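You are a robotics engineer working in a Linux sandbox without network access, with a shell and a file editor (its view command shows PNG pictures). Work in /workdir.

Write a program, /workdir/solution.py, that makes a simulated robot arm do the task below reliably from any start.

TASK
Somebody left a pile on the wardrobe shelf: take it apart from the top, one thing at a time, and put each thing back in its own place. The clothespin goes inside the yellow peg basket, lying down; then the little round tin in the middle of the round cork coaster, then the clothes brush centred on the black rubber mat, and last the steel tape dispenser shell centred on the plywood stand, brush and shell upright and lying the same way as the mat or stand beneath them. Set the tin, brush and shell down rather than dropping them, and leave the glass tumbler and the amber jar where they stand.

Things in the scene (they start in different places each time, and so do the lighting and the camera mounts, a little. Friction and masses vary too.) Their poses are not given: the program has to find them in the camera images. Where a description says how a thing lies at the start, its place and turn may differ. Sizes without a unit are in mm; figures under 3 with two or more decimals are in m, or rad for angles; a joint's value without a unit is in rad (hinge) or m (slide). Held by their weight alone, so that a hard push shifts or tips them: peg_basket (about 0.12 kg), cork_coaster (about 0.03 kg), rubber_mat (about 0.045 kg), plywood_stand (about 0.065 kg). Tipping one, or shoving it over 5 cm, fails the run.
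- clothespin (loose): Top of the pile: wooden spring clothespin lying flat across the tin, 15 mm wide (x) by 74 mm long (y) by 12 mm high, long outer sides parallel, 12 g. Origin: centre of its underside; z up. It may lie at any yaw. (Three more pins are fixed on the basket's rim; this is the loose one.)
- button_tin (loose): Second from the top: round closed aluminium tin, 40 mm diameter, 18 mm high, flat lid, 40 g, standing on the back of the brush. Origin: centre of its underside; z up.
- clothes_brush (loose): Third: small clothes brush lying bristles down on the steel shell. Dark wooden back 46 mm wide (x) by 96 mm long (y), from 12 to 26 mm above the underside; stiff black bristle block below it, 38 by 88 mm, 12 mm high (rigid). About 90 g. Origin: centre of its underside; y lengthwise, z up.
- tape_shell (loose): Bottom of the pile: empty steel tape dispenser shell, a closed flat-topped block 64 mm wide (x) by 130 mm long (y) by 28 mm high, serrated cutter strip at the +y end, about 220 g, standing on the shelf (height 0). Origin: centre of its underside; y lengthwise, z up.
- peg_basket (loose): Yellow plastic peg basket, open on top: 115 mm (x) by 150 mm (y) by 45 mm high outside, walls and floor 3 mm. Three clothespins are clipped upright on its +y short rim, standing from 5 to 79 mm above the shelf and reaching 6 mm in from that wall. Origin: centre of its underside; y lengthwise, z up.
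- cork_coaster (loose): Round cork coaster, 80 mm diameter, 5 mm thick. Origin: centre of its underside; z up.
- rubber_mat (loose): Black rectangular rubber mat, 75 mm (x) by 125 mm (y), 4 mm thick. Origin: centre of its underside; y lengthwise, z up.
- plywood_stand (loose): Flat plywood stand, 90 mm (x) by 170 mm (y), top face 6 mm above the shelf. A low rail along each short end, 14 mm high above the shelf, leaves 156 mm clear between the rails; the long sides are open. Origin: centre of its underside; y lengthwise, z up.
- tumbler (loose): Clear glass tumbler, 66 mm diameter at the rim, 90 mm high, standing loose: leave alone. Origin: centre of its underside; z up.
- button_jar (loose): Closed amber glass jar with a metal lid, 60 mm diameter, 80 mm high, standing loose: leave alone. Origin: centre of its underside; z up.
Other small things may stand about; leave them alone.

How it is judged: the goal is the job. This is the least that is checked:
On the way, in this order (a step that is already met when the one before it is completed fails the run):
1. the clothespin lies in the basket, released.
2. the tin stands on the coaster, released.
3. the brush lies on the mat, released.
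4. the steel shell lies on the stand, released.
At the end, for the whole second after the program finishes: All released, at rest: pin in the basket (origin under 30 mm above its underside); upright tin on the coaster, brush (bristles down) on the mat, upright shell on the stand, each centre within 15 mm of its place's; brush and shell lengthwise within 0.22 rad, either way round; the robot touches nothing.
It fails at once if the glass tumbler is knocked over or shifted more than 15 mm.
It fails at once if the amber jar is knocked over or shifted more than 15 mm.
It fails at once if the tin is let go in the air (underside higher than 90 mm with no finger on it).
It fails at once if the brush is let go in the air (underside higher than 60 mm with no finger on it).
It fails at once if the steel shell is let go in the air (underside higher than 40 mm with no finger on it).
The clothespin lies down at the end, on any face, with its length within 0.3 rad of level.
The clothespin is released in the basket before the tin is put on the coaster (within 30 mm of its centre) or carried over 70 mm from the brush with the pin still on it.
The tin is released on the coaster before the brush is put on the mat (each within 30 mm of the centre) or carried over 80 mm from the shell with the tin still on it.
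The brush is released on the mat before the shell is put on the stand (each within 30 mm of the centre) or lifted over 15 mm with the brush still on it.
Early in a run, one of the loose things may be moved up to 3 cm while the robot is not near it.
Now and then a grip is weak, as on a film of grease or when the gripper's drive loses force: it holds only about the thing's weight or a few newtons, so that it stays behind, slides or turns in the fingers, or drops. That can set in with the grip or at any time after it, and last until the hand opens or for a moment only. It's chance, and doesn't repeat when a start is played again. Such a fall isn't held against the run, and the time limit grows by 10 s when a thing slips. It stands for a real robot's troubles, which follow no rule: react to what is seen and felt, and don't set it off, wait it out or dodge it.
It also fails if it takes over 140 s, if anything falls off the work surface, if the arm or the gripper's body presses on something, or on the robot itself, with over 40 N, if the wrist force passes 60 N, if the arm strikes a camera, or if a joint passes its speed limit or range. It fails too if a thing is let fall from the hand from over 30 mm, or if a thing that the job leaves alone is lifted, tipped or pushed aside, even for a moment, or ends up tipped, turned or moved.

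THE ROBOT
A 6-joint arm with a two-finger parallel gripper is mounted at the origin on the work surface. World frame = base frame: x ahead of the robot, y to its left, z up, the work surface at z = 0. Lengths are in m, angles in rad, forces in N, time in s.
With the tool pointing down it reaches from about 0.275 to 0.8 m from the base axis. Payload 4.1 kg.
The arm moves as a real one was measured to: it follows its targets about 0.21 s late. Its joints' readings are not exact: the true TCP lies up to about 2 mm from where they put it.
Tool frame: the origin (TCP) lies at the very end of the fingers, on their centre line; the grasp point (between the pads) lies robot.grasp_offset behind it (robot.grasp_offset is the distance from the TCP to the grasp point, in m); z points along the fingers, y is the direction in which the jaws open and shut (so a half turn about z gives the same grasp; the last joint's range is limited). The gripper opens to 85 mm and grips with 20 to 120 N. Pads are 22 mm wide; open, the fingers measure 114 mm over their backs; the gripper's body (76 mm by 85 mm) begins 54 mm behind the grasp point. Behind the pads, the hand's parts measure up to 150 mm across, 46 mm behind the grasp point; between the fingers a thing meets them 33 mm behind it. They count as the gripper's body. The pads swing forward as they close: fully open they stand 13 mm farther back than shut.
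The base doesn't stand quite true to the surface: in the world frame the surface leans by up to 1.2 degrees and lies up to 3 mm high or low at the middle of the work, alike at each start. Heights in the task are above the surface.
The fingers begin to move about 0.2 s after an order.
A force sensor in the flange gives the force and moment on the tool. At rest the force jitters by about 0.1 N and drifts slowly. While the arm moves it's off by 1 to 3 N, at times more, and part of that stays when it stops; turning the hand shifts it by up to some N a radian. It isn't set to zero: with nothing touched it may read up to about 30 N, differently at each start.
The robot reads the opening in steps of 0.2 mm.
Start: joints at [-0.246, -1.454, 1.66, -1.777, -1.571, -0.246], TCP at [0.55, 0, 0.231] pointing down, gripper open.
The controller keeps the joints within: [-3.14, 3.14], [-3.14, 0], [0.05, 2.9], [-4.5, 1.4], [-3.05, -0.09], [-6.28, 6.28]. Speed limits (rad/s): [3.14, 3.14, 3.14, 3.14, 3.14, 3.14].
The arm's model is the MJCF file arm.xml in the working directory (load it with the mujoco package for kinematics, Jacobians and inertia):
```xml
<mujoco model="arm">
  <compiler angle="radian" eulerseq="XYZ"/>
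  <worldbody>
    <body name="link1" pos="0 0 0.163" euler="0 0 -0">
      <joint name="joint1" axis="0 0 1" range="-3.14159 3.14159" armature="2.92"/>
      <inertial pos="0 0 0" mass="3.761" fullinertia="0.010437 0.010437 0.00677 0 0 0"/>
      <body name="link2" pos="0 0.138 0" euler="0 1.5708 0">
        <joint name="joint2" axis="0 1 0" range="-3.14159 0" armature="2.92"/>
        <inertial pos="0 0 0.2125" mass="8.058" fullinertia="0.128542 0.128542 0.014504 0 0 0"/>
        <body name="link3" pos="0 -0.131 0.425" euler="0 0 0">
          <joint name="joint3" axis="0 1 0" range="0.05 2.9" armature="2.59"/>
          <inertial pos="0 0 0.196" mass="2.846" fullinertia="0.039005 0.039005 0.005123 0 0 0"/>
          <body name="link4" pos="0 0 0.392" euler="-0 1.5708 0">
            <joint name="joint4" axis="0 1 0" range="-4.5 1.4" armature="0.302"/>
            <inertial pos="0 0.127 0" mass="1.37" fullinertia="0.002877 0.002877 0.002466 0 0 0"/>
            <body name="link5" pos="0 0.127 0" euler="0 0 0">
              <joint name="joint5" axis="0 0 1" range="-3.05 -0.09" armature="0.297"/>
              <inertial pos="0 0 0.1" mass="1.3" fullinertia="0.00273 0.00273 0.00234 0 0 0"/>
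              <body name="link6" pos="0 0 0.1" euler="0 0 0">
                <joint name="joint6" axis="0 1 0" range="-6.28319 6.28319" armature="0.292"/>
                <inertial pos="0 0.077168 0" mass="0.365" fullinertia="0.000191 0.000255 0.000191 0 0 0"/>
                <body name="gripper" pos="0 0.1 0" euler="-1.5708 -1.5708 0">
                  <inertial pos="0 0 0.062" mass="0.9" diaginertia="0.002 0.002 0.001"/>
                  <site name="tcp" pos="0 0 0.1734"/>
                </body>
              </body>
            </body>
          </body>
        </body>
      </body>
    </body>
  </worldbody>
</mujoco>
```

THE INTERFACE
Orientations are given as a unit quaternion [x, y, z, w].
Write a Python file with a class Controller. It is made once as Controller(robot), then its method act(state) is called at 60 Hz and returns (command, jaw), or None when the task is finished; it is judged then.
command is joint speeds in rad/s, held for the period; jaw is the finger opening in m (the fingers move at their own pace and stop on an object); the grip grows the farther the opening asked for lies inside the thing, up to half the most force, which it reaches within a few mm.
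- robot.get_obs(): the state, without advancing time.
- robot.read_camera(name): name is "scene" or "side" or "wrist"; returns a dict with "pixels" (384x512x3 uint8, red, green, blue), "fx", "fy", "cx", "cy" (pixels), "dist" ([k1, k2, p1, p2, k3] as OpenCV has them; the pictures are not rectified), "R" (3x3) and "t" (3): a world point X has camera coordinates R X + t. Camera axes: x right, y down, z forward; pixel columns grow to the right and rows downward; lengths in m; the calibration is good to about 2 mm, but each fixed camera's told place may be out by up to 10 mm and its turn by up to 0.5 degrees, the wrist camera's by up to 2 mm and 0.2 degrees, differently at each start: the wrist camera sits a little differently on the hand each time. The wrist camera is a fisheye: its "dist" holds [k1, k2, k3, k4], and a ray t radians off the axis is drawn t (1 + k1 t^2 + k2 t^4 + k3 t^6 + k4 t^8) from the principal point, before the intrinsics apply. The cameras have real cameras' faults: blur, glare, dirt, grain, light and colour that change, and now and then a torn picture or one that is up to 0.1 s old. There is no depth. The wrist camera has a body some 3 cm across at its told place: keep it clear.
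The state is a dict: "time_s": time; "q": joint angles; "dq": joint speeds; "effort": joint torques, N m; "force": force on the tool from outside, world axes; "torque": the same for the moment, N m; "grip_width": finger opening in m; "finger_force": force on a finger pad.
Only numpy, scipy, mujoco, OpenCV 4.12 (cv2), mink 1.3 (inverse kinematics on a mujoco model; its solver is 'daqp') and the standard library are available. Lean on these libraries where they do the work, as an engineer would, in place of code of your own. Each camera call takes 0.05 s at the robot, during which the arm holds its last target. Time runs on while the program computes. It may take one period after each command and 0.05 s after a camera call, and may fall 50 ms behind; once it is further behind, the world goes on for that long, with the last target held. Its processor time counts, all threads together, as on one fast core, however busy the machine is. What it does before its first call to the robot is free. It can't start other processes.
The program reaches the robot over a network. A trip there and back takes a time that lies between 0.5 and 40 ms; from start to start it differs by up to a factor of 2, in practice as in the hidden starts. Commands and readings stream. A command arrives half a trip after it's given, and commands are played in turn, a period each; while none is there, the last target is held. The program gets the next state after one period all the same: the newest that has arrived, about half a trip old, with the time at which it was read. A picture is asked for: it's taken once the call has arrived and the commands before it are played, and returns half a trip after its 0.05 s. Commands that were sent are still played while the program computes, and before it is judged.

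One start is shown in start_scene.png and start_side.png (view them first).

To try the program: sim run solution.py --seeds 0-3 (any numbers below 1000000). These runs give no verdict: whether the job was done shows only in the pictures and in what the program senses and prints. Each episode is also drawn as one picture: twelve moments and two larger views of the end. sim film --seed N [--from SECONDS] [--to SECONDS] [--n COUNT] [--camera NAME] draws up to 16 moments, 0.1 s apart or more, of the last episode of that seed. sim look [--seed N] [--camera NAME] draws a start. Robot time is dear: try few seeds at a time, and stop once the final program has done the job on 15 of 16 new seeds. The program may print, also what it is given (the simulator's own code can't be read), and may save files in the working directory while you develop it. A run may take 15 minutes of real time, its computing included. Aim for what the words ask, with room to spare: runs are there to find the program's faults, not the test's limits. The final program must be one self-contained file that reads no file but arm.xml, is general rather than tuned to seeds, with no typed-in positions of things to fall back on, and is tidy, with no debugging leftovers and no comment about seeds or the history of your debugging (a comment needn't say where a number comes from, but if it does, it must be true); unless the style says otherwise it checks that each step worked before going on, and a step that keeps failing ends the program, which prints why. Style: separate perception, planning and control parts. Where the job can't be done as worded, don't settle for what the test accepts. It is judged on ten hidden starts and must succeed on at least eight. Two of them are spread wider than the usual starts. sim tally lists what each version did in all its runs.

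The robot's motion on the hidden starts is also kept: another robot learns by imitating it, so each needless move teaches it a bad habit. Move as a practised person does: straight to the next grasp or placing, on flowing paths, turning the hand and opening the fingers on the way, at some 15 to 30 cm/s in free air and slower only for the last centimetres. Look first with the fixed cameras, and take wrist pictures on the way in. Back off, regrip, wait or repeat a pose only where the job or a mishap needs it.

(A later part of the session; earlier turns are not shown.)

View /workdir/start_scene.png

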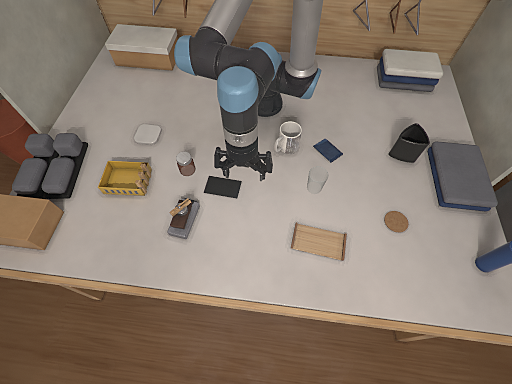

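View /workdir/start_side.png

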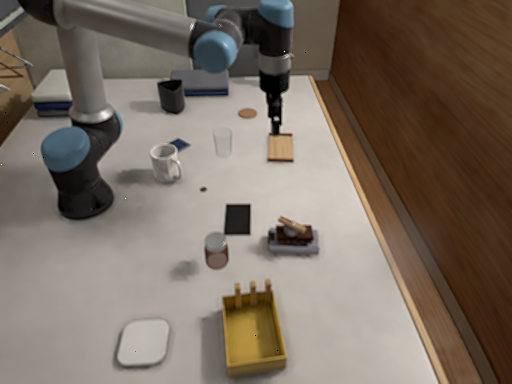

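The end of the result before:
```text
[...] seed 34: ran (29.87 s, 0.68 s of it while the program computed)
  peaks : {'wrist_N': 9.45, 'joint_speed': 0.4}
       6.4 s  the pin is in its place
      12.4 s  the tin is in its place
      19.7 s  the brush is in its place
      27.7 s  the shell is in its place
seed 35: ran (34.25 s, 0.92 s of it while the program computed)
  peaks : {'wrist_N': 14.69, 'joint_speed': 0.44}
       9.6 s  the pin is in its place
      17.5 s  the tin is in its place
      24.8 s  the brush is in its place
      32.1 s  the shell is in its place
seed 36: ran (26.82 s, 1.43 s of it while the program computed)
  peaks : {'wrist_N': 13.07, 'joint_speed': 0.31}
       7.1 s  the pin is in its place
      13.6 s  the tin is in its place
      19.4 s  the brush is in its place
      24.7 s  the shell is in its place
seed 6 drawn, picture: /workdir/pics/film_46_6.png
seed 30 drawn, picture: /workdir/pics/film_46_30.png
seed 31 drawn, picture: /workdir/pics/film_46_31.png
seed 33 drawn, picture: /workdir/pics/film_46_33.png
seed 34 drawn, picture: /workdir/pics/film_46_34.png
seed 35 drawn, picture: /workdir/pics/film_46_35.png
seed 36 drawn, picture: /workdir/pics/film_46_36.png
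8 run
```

```bash
cd /workdir; export OMP_NUM_THREADS=1; cat > dev/t7.py <<'E'
exec(open('dev/an.py').read().split('if __name__')[0])
import os
def start(s):
    if os.path.exists('data/s%d.pkl'%s):
        d=pickle.load(open('data/s%d.pkl'%s,'rb'));return d['st'],{n:d[n][0] for n in('scene','side','wrist')}
    L,SH,F=load(s);return SH[0][1],{x[0]:x[2] for x in SH[:3]}
class R:
    def __init__(s,d):s.d=d
    def read_camera(s,n): return s.d[n]
if __name__=='__main__':
    st,d=start(int(sys.argv[1]));e=Eyes(R(d),K)
    try:e.survey(st)
    except JobFailed as x:print(x)
    V={c:e.look(c,st)[0] for c in d};ims=[]
    for c,v in V.items():
        im=show(v)
        for n,th in e.things.items(): draw(im,v,th.shape,th.frame[:3,3],th.frame[:3,:3],(0,0,255),n[:1])
        ims.append(cv2.resize(im,(800,600)));ims.append(cv2.resize(d[c]['pixels'][...,::-1],(800,600)))
        print(c,colour_spots(v,SHAPES['brush'],.028,5).round(3).tolist())
    sheet(ims,2,'pics/m0.png')
E
python dev/t7.py 32
```

View /workdir/pics/m0.png

```text
cannot find the pile
scene [[0.548, -0.362], [0.54, -0.33], [0.5, -0.17], [0.236, 0.518], [0.636, 0.35]]
side [[0.484, -0.202], [0.428, 0.022], [0.684, -0.138], [0.7, -0.25], [0.676, 0.23]]
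wrist [[0.692, -0.234], [0.452, 0.062], [0.5, -0.162], [0.684, -0.122], [0.676, 0.238]]
```

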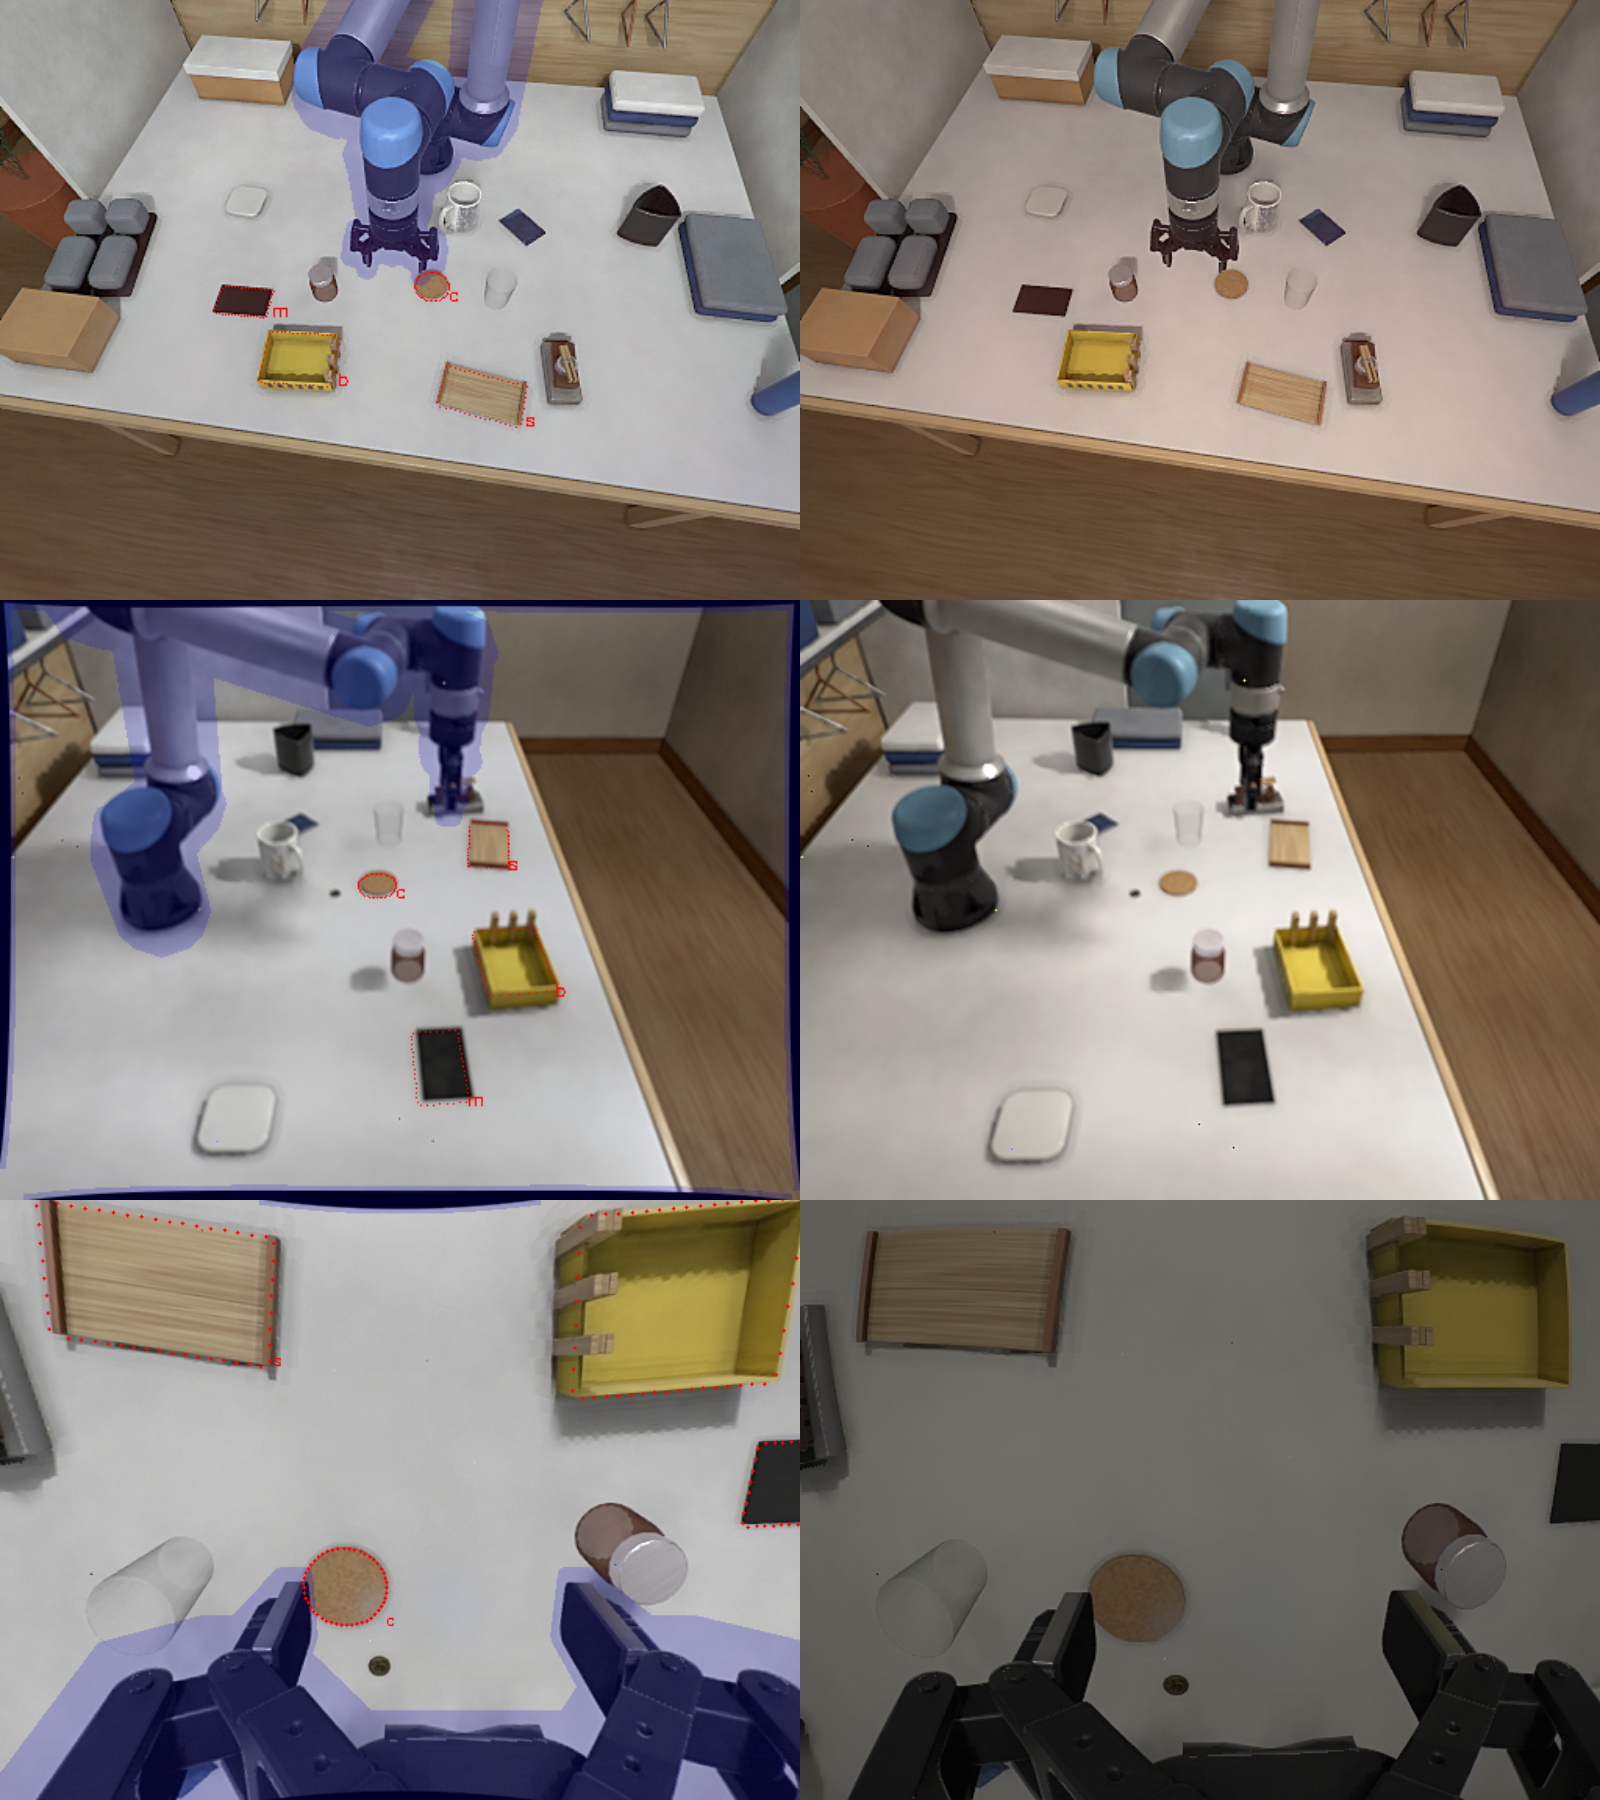

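```bash
cd /workdir; export OMP_NUM_THREADS=1; python - <<'E'
import sys,re;sys.path.insert(0,'dev');from ed import edit
s=open('solution.py').read()
def between(a,b): i=s.index(a);return s[i:s.index(b,i)]
edit(
(between("def colour_spots","def outline_spots"),'''def colour_spots(view, shape, base, colour):
    """The points of the work area that show a colour over a shape's size, best first."""
    step = 0.008
    grid = np.mgrid[0.1:0.9:step, -0.85:0.85:step].transpose(1, 2, 0)
    points = np.c_[grid.reshape(-1, 2), np.full(grid[..., 0].size, base + (shape.top + shape.bottom) / 2)]
    likeness = view.sample(view.feature(colour, 0) + view.masks[0], 0, points).reshape(grid.shape[:2])
    size = np.sqrt(shape.length * shape.width) / step
    blobs = cv2.GaussianBlur(likeness, (0, 0), 0.3 * size) - cv2.GaussianBlur(likeness, (0, 0), 0.7 * size)
    peaks = (blobs == ndimage.maximum_filter(blobs, 5)) & (blobs > 0.02) & in_work_area(grid, 0.02)
    return grid[peaks][np.argsort(-blobs[peaks])]


'''),
("def outline_spots(views, shape, count):","def outline_spots(views, shape):"),
("where all views best show a round shape's outline.","where the views show a round shape's outline, best first."),
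("step, tile = 0.005, 30","step, tile = 0.0075, 20"),
("maximum_filter(scores, 5)","maximum_filter(scores, 3)"),
("gaussian_filter(total, 1)","gaussian_filter(total, 0.7)"),
("maximum_filter(total, 9)","maximum_filter(total, 7)"),
("np.argsort(-total[peaks])[:count]]","np.argsort(-total[peaks])]"),
(between("    def survey(","    def _vacant"),'''    def survey(self, state):
        """Finds every thing, with the arm at rest."""
        for found in (self.things, self.in_scene, self.landmarks):
            found.clear()
        views = {camera: self.look(camera, state)[0] for camera in ('scene', 'side', 'wrist')}
        for name in ('basket', 'stand', 'coaster', 'mat'):
            self._adopt(name, self._sightings(views, name, 0.0), 0.55, 0.9)
        self._find_pile(views)
        for name in BYSTANDERS:
            for view in views.values():
                view.hide([transform(thing.frame, thing.shape.hull()) for thing in self.things.values()])
            spots = islice(filter(self._vacant, outline_spots(views.values(), SHAPES[name])), 4)
            guesses = (Thing(SHAPES[name], np.r_[spot, 0]) for spot in spots)
            self._adopt(name, (self._fit_all(views, guess, 0.015, 0) for guess in guesses), 0.0, 0.55)

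'''),
("from functools import lru_cache\n","from functools import lru_cache\nfrom itertools import islice, product\n"),
("products = [cv2.transform(product, np.full((1, 3), 1 / 3)) for product in products]","products = [cv2.transform(part, np.full((1, 3), 1 / 3)) for part in products]"),
(between('        """Yields, for each free spot',"                    fit = fit_thing(view, Thing(shape, np.r_[spot, 0], base), 0.03"),'''        """Yields a thing's fits in all views at each free spot of its colour, then of any colour."""
        shape, tried = SHAPES[name], []
        for colour, view in product((shape.colour, 'any'), views.values()):
            for spot in islice(filter(self._vacant, colour_spots(view, shape, base, colour)), 4):
                if all(np.linalg.norm(spot - other) > 0.03 for other in tried):
'''),
("for brush in sorted(self._sightings(views, 'brush', bases['brush']), key=agreed_score)[-3:]:","for brush in filter(None, self._sightings(views, 'brush', bases['brush'])):"),
("layers))\n        score, layers = max(","layers))\n            if piles[-1][0] > 0.62:\n                break\n        score, layers = max("),
("            spots = [spot for spot in colour_spots(view, shape, base, 6) if np.linalg.norm(spot - around) < reach]\n            for spot in [around, *spots]:",
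"            spots = colour_spots(view, shape, base, shape.colour)\n            for spot in [around, *spots[np.linalg.norm(spots - around, axis=1) < reach][:5]]:"),
("            self.eyes.survey(self.arm.state)\n","            yield from self.survey()\n"),
("    def put_away(",'''    def survey(self):
        """Finds the things; if one is missing, looks again with the hand higher, where it hides less."""
        for tries_left in (2, 1, 0):
            try:
                return self.eyes.survey(self.arm.state)
            except JobFailed:
                if not tries_left:
                    raise
            yield from self.arm.rise(0.06)

    def put_away('''),
)
E
sim run dev/grab.py --seeds 100-147 > o.txt
python - <<'E'
import re,os
for m in re.finditer(r'seed (\d+):.*?(data/g\d+.pkl)',open('o.txt').read(),re.S): os.rename(m[2],'data/s%s.pkl'%m[1])
E
cat > dev/t8.py <<'E'
exec(open('dev/t7.py').read().split('if __name__==')[0].replace("split('if __name__')","split('if __name__')"))
from multiprocessing import Pool
def one(s):
    st,d=start(s);e=Eyes(R(d),K);t=time.process_time();sc=[]
    oa=S.agreed_pose
    def ap(f): sc.append(agreed_score(f));return oa(f)
    S.agreed_pose=ap
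    try:e.survey(st)
    except JobFailed as x:print(s,x)
    S.agreed_pose=oa
    t=time.process_time()-t
    v=e.look('scene',st)[0];im=show(v)
    for n,th in e.things.items():
        if n not in('tin','brush'):draw(im,v,th.shape,th.frame[:3,3],th.frame[:3,:3],(0,0,255) if n!='pin' else (0,255,0),'')
    im=im[110:300,70:440].copy();cv2.putText(im,str(s),(3,15),0,.5,(255,0,0))
    return im,'%d %.2f %s %s'%(s,t,np.round(sc,2).tolist(),[(e.things[b].pose[:2]*1e3).round().tolist() for b in BYSTANDERS if b in e.things]),min(sc[:4])<.75 or len(sc)<10 or np.mean([sc[4],sc[6],sc[7]])<.55 or sc[8]<.4 or sc[9]<.3 or not 130<e.things['tumbler'].pose[1]*1e3<330,t
seeds=list(range(100,148))+list(range(24))+list(range(30,37))
with Pool(4) as p: r=p.map(one,seeds)
for x in r:
    if x[2]:print(x[1])
print(np.mean([x[3] for x in r]),max(x[3] for x in r))
sheet([x[0] for x in r[:40]],5,'pics/m0.png');sheet([x[0] for x in r[40:]],5,'pics/m1.png')
E
python dev/t8.py
```

View /workdir/pics/m0.png

View /workdir/pics/m1.png

```text
101 0.95 [0.95, 0.97, 1.03, 1.21, 0.82, 0.82, 0.64, 0.57, 0.74, 0.58] [[447.0, -205.0], [529.0, 101.0]]
108 1.00 [0.91, 1.03, 1.08, 1.23, 0.87, 0.87, 0.69, 0.63, 0.83, 0.41] [[320.0, -219.0], [301.0, 343.0]]
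117 1.83 [0.98, 0.96, 1.09, 1.2, 0.79, 0.79, 0.73, 0.5, 0.65, 0.29] [[445.0, -191.0], [308.0, 289.0]]
118 1.36 [0.82, 0.92, 1.04, 1.16, 0.78, 0.78, 0.58, 0.57, 0.67, 0.39] [[487.0, -229.0], [333.0, 344.0]]
123 0.96 [0.95, 1.03, 1.04, 0.96, 0.78, 0.78, 0.57, 0.77, 0.93, 0.41] [[429.0, -202.0], [388.0, 116.0]]
126 1.83 [0.69, 0.94, 1.14, 1.12, 0.76, 0.76, 0.59, 0.58, 0.8, 0.54] [[435.0, -208.0], [479.0, 214.0]]
129 2.00 [0.85, 1.01, 1.04, 1.18, 0.24, 0.24, 0.33, 0.65, 0.82, 0.54] [[407.0, -350.0], [460.0, 169.0]]
131 0.90 [0.98, 1.0, 1.13, 1.17, 0.88, 0.88, 0.68, 0.58, 0.83, 0.37] [[464.0, -213.0], [411.0, -165.0]]
140 1.18 [0.8, 0.94, 1.07, 1.23, 0.67, 0.67, 0.56, 0.67, 0.78, 0.24] [[456.0, -151.0], [292.0, 234.0]]
143 1.37 [0.91, 0.7, 0.71, 1.14, 0.68, 0.68, 0.69, 0.6, 0.76, 0.42] [[398.0, -141.0], [413.0, 189.0]]
147 0.98 [0.88, 0.94, 1.06, 1.25, 0.83, 0.83, 0.55, 0.73, 0.75, 0.28] [[413.0, -174.0], [409.0, -117.0]]
5 0.98 [0.89, 0.9, 1.03, 1.18, 0.91, 0.91, 0.63, 0.67, 0.67, 0.34] [[538.0, -235.0], [465.0, -274.0]]
14 1.31 [0.8, 0.95, 1.05, 1.09, 0.78, 0.78, 0.54, 0.55, 0.51, 0.52] [[448.0, -245.0], [443.0, 407.0]]
16 1.40 [0.74, 1.03, 1.05, 1.15, 0.88, 0.88, 0.66, 0.49, 0.74, 0.37] [[488.0, -265.0], [357.0, 306.0]]
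21 1.77 [0.68, 0.9, 1.02, 1.1, 0.79, 0.79, 0.51, 0.68, 0.76, 0.47] [[415.0, -183.0], [411.0, 208.0]]
1.33386784721519 3.3967019680000003
```

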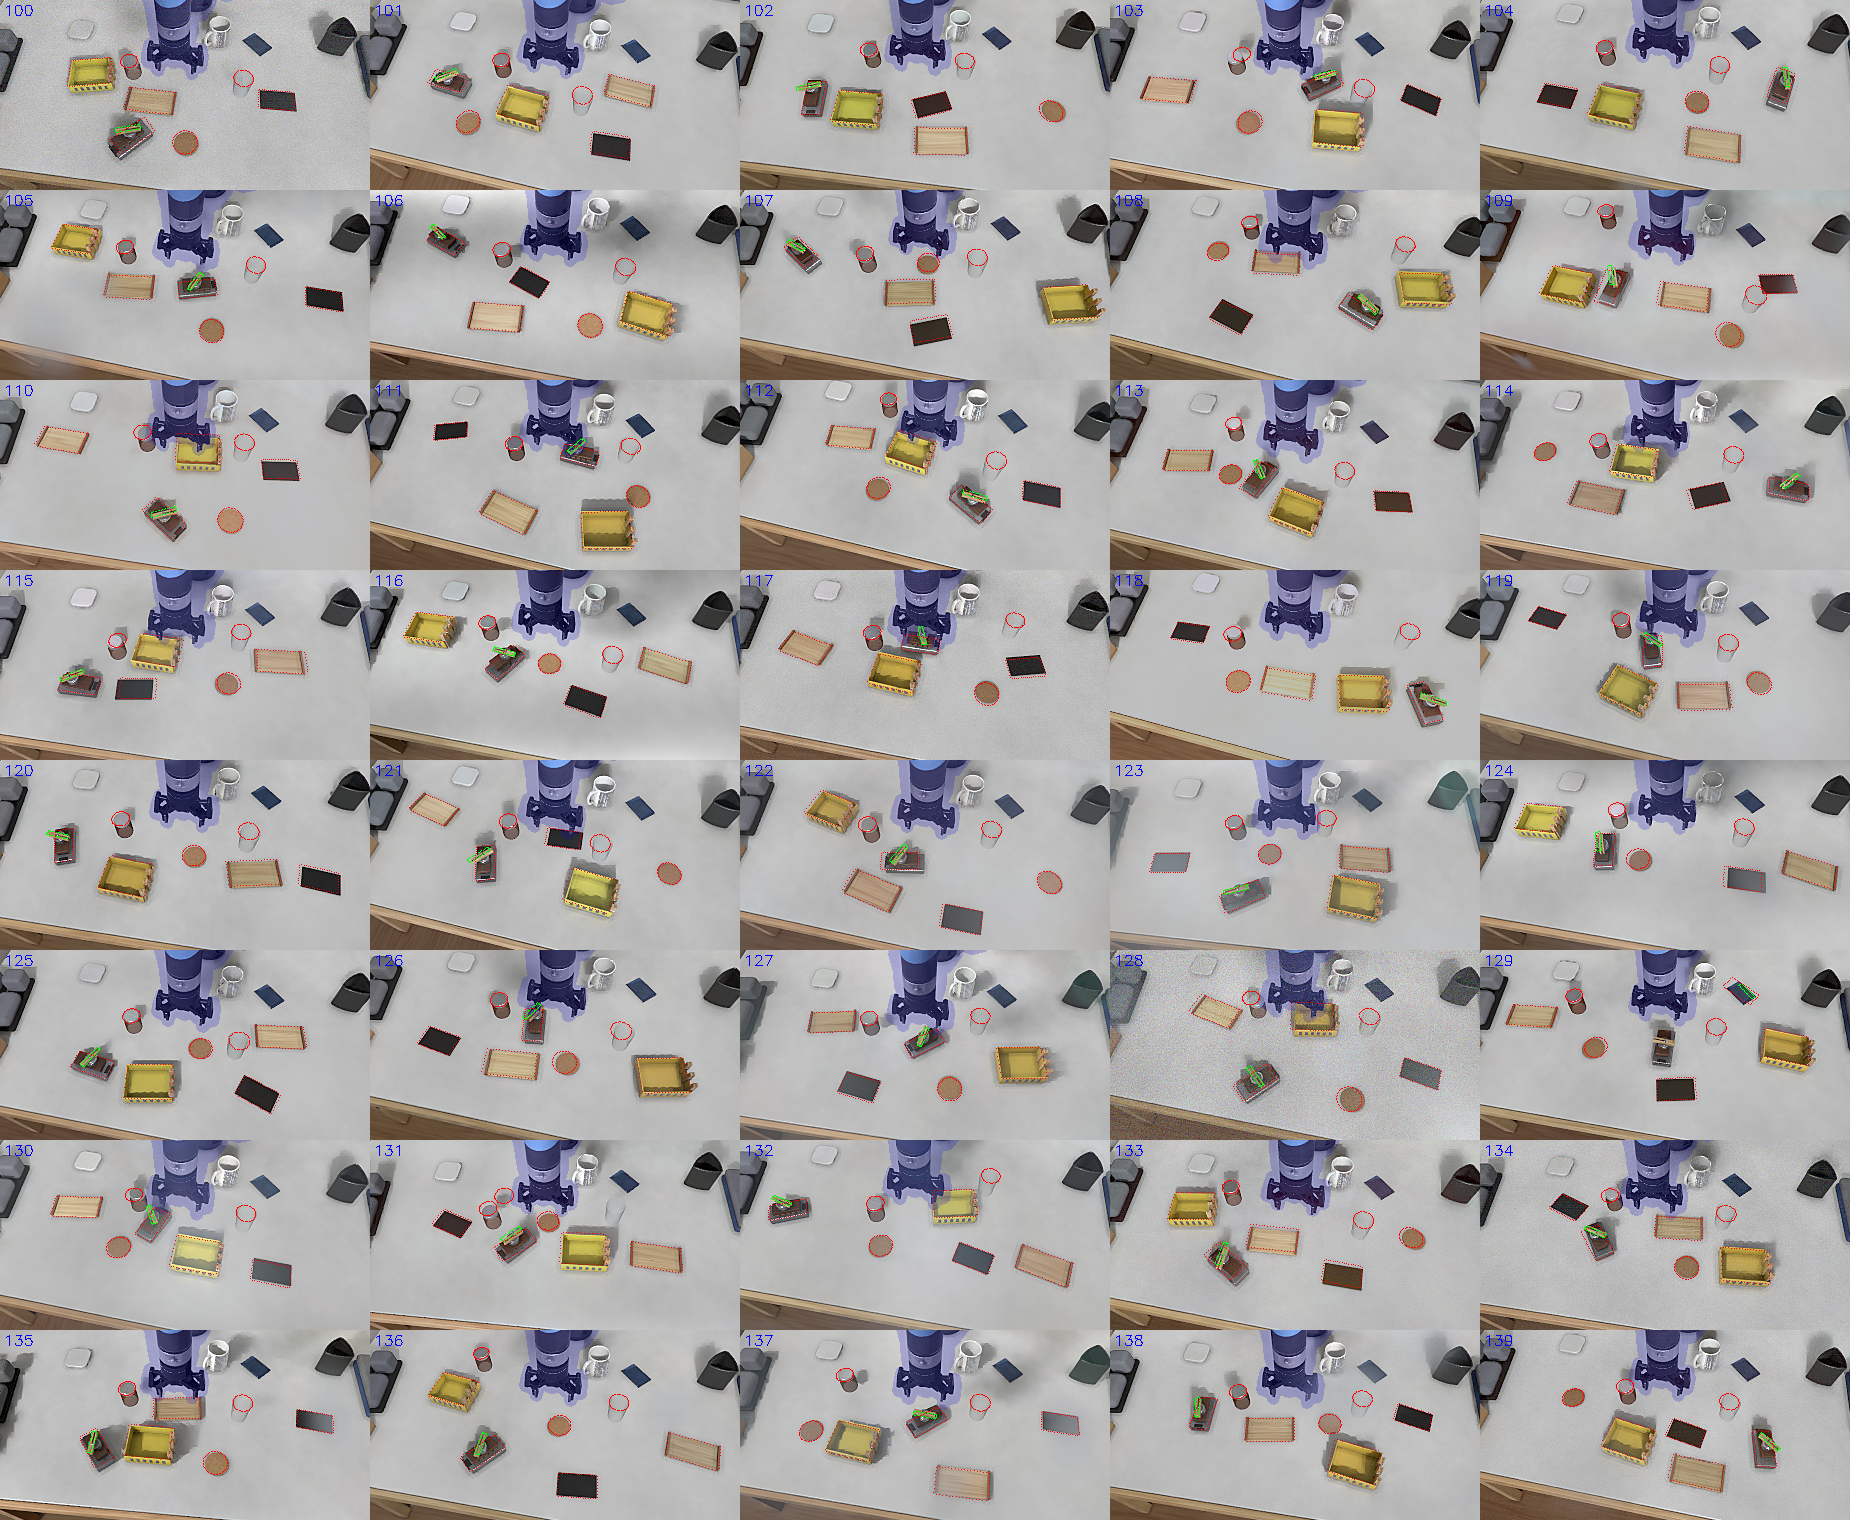

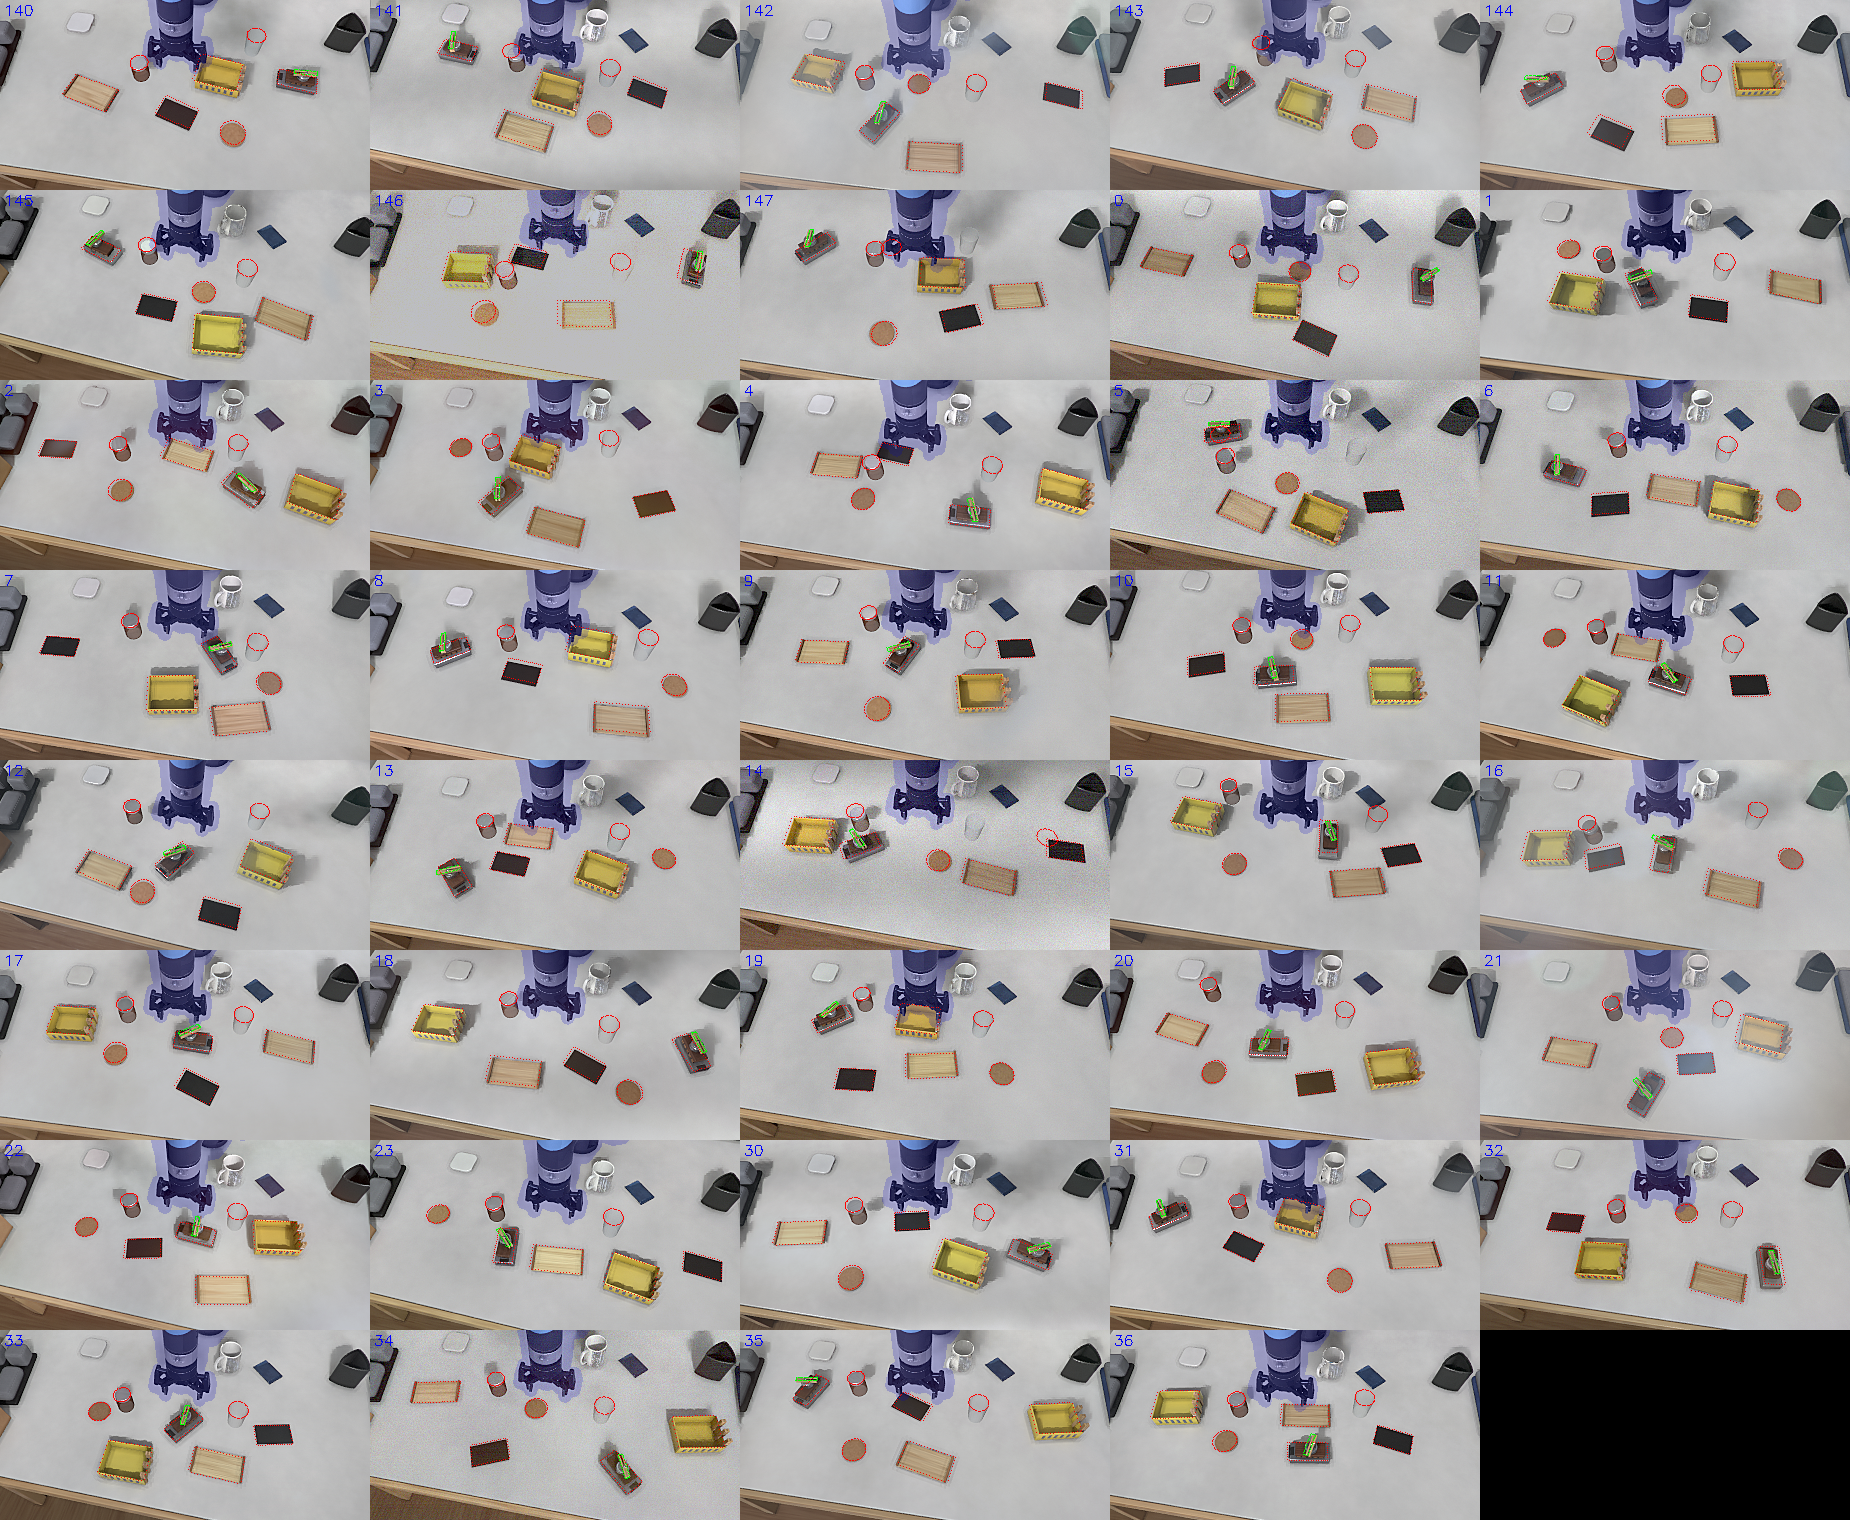

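```bash
cd /workdir; export OMP_NUM_THREADS=1; python - <<'E'
import sys,re;sys.path.insert(0,'dev');from ed import edit
s=open('solution.py').read()
def between(a,b): i=s.index(a);return s[i:s.index(b,i)]
edit(
(between('        """The pile is where',"        for name in PILE:\n            self.things[name] = Thing(SHAPES[name], agreed_pose(layers"),'''        """The pile is where a pin is seen over a brush, and that over a shell."""
        bases = dict(zip(PILE[::-1], np.cumsum([0] + [SHAPES[name].seat for name in PILE[:0:-1]])))

        def stacks(first, second):
            for fits in filter(None, self._sightings(views, first, bases[first])):
                layers = {first: fits}
                for name, near, swing in ((second, first, np.pi / 2), ('shell', 'brush', 0.3)):
                    layers[name] = {camera: fit_thing(views[camera], Thing(SHAPES[name], fit.pose, bases[name]),
                                                      0.02, swing) for camera, fit in layers[near].items()}
                yield np.mean([agreed_score(layers[name]) for name in ('pin', 'pin', 'brush', 'shell')]), layers

        score, layers = 0.0, None
        for stack in chain(stacks('pin', 'brush'), stacks('brush', 'pin')):
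            score, layers = max((score, layers), stack, key=lambda item: item[0])
            if score > 0.6:
                break
        if score < 0.45:
            raise JobFailed('cannot find the pile')
'''),
("import islice, product","import chain, islice, product"),
("        chain = [np.zeros(3)","        spine = [np.zeros(3)"),("zip(chain, chain[1:], radii)","zip(spine, spine[1:], radii)"),
("""            spots = islice(filter(self._vacant, outline_spots(views.values(), SHAPES[name])), 4)
            guesses = (Thing(SHAPES[name], np.r_[spot, 0]) for spot in spots)
            self._adopt(name, (self._fit_all(views, guess, 0.015, 0) for guess in guesses), 0.0, 0.55)
""","""            spots = (spot for spot in outline_spots(views.values(), SHAPES[name]) if self._vacant(spot, 0.045))
            guess = Thing(SHAPES[name], np.r_[next(spots), 0])
            self._adopt(name, [self._fit_all(views, guess, 0.015, 0)], 0.0, 0.0)
"""),
("""    def _vacant(self, point):
        return all(thing.outside(point) > 0.02 for""","""    def _vacant(self, point, margin=0.02):
        return all(thing.outside(point) > margin for"""),
)
E
python dev/t8.py
```

```text
101 0.87 [0.95, 0.97, 1.03, 1.21, 0.8, 0.8, 0.64, 0.56, 0.74, 0.58] [[447.0, -205.0], [529.0, 101.0]]
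108 0.89 [0.91, 1.03, 1.08, 1.23, 0.83, 0.83, 0.71, 0.61, 0.83, 0.41] [[320.0, -219.0], [301.0, 343.0]]
117 0.93 [0.98, 0.96, 1.09, 1.2, 0.79, 0.79, 0.73, 0.5, 0.65, 0.29] [[445.0, -191.0], [308.0, 289.0]]
118 1.48 [0.82, 0.92, 1.04, 1.16, 0.73, 0.73, 0.57, 0.48, 0.67, 0.39] [[487.0, -229.0], [333.0, 344.0]]
123 1.21 [0.95, 1.03, 1.04, 0.96, 0.77, 0.77, 0.58, 0.76, 0.93, 0.41] [[429.0, -202.0], [388.0, 116.0]]
126 1.61 [0.69, 0.94, 1.14, 1.12, 0.75, 0.75, 0.66, 0.58, 0.8, 0.54] [[435.0, -208.0], [479.0, 214.0]]
140 1.61 [0.8, 0.94, 1.07, 1.23, 0.65, 0.65, 0.59, 0.67, 0.78, 0.24] [[456.0, -151.0], [292.0, 234.0]]
143 1.62 [0.91, 0.7, 0.71, 1.14, 0.65, 0.65, 0.72, 0.6, 0.76, 0.42] [[398.0, -141.0], [413.0, 189.0]]
147 1.45 [0.88, 0.94, 1.06, 1.25, 0.81, 0.81, 0.57, 0.73, 0.75, 0.26] [[413.0, -174.0], [280.0, 98.0]]
16 1.84 [0.74, 1.03, 1.05, 1.15, 0.87, 0.87, 0.68, 0.49, 0.74, 0.37] [[488.0, -265.0], [357.0, 306.0]]
21 1.75 [0.68, 0.9, 1.02, 1.1, 0.77, 0.77, 0.53, 0.69, 0.76, 0.47] [[415.0, -183.0], [411.0, 208.0]]
1.2459997665822784 5.104839934999999
```

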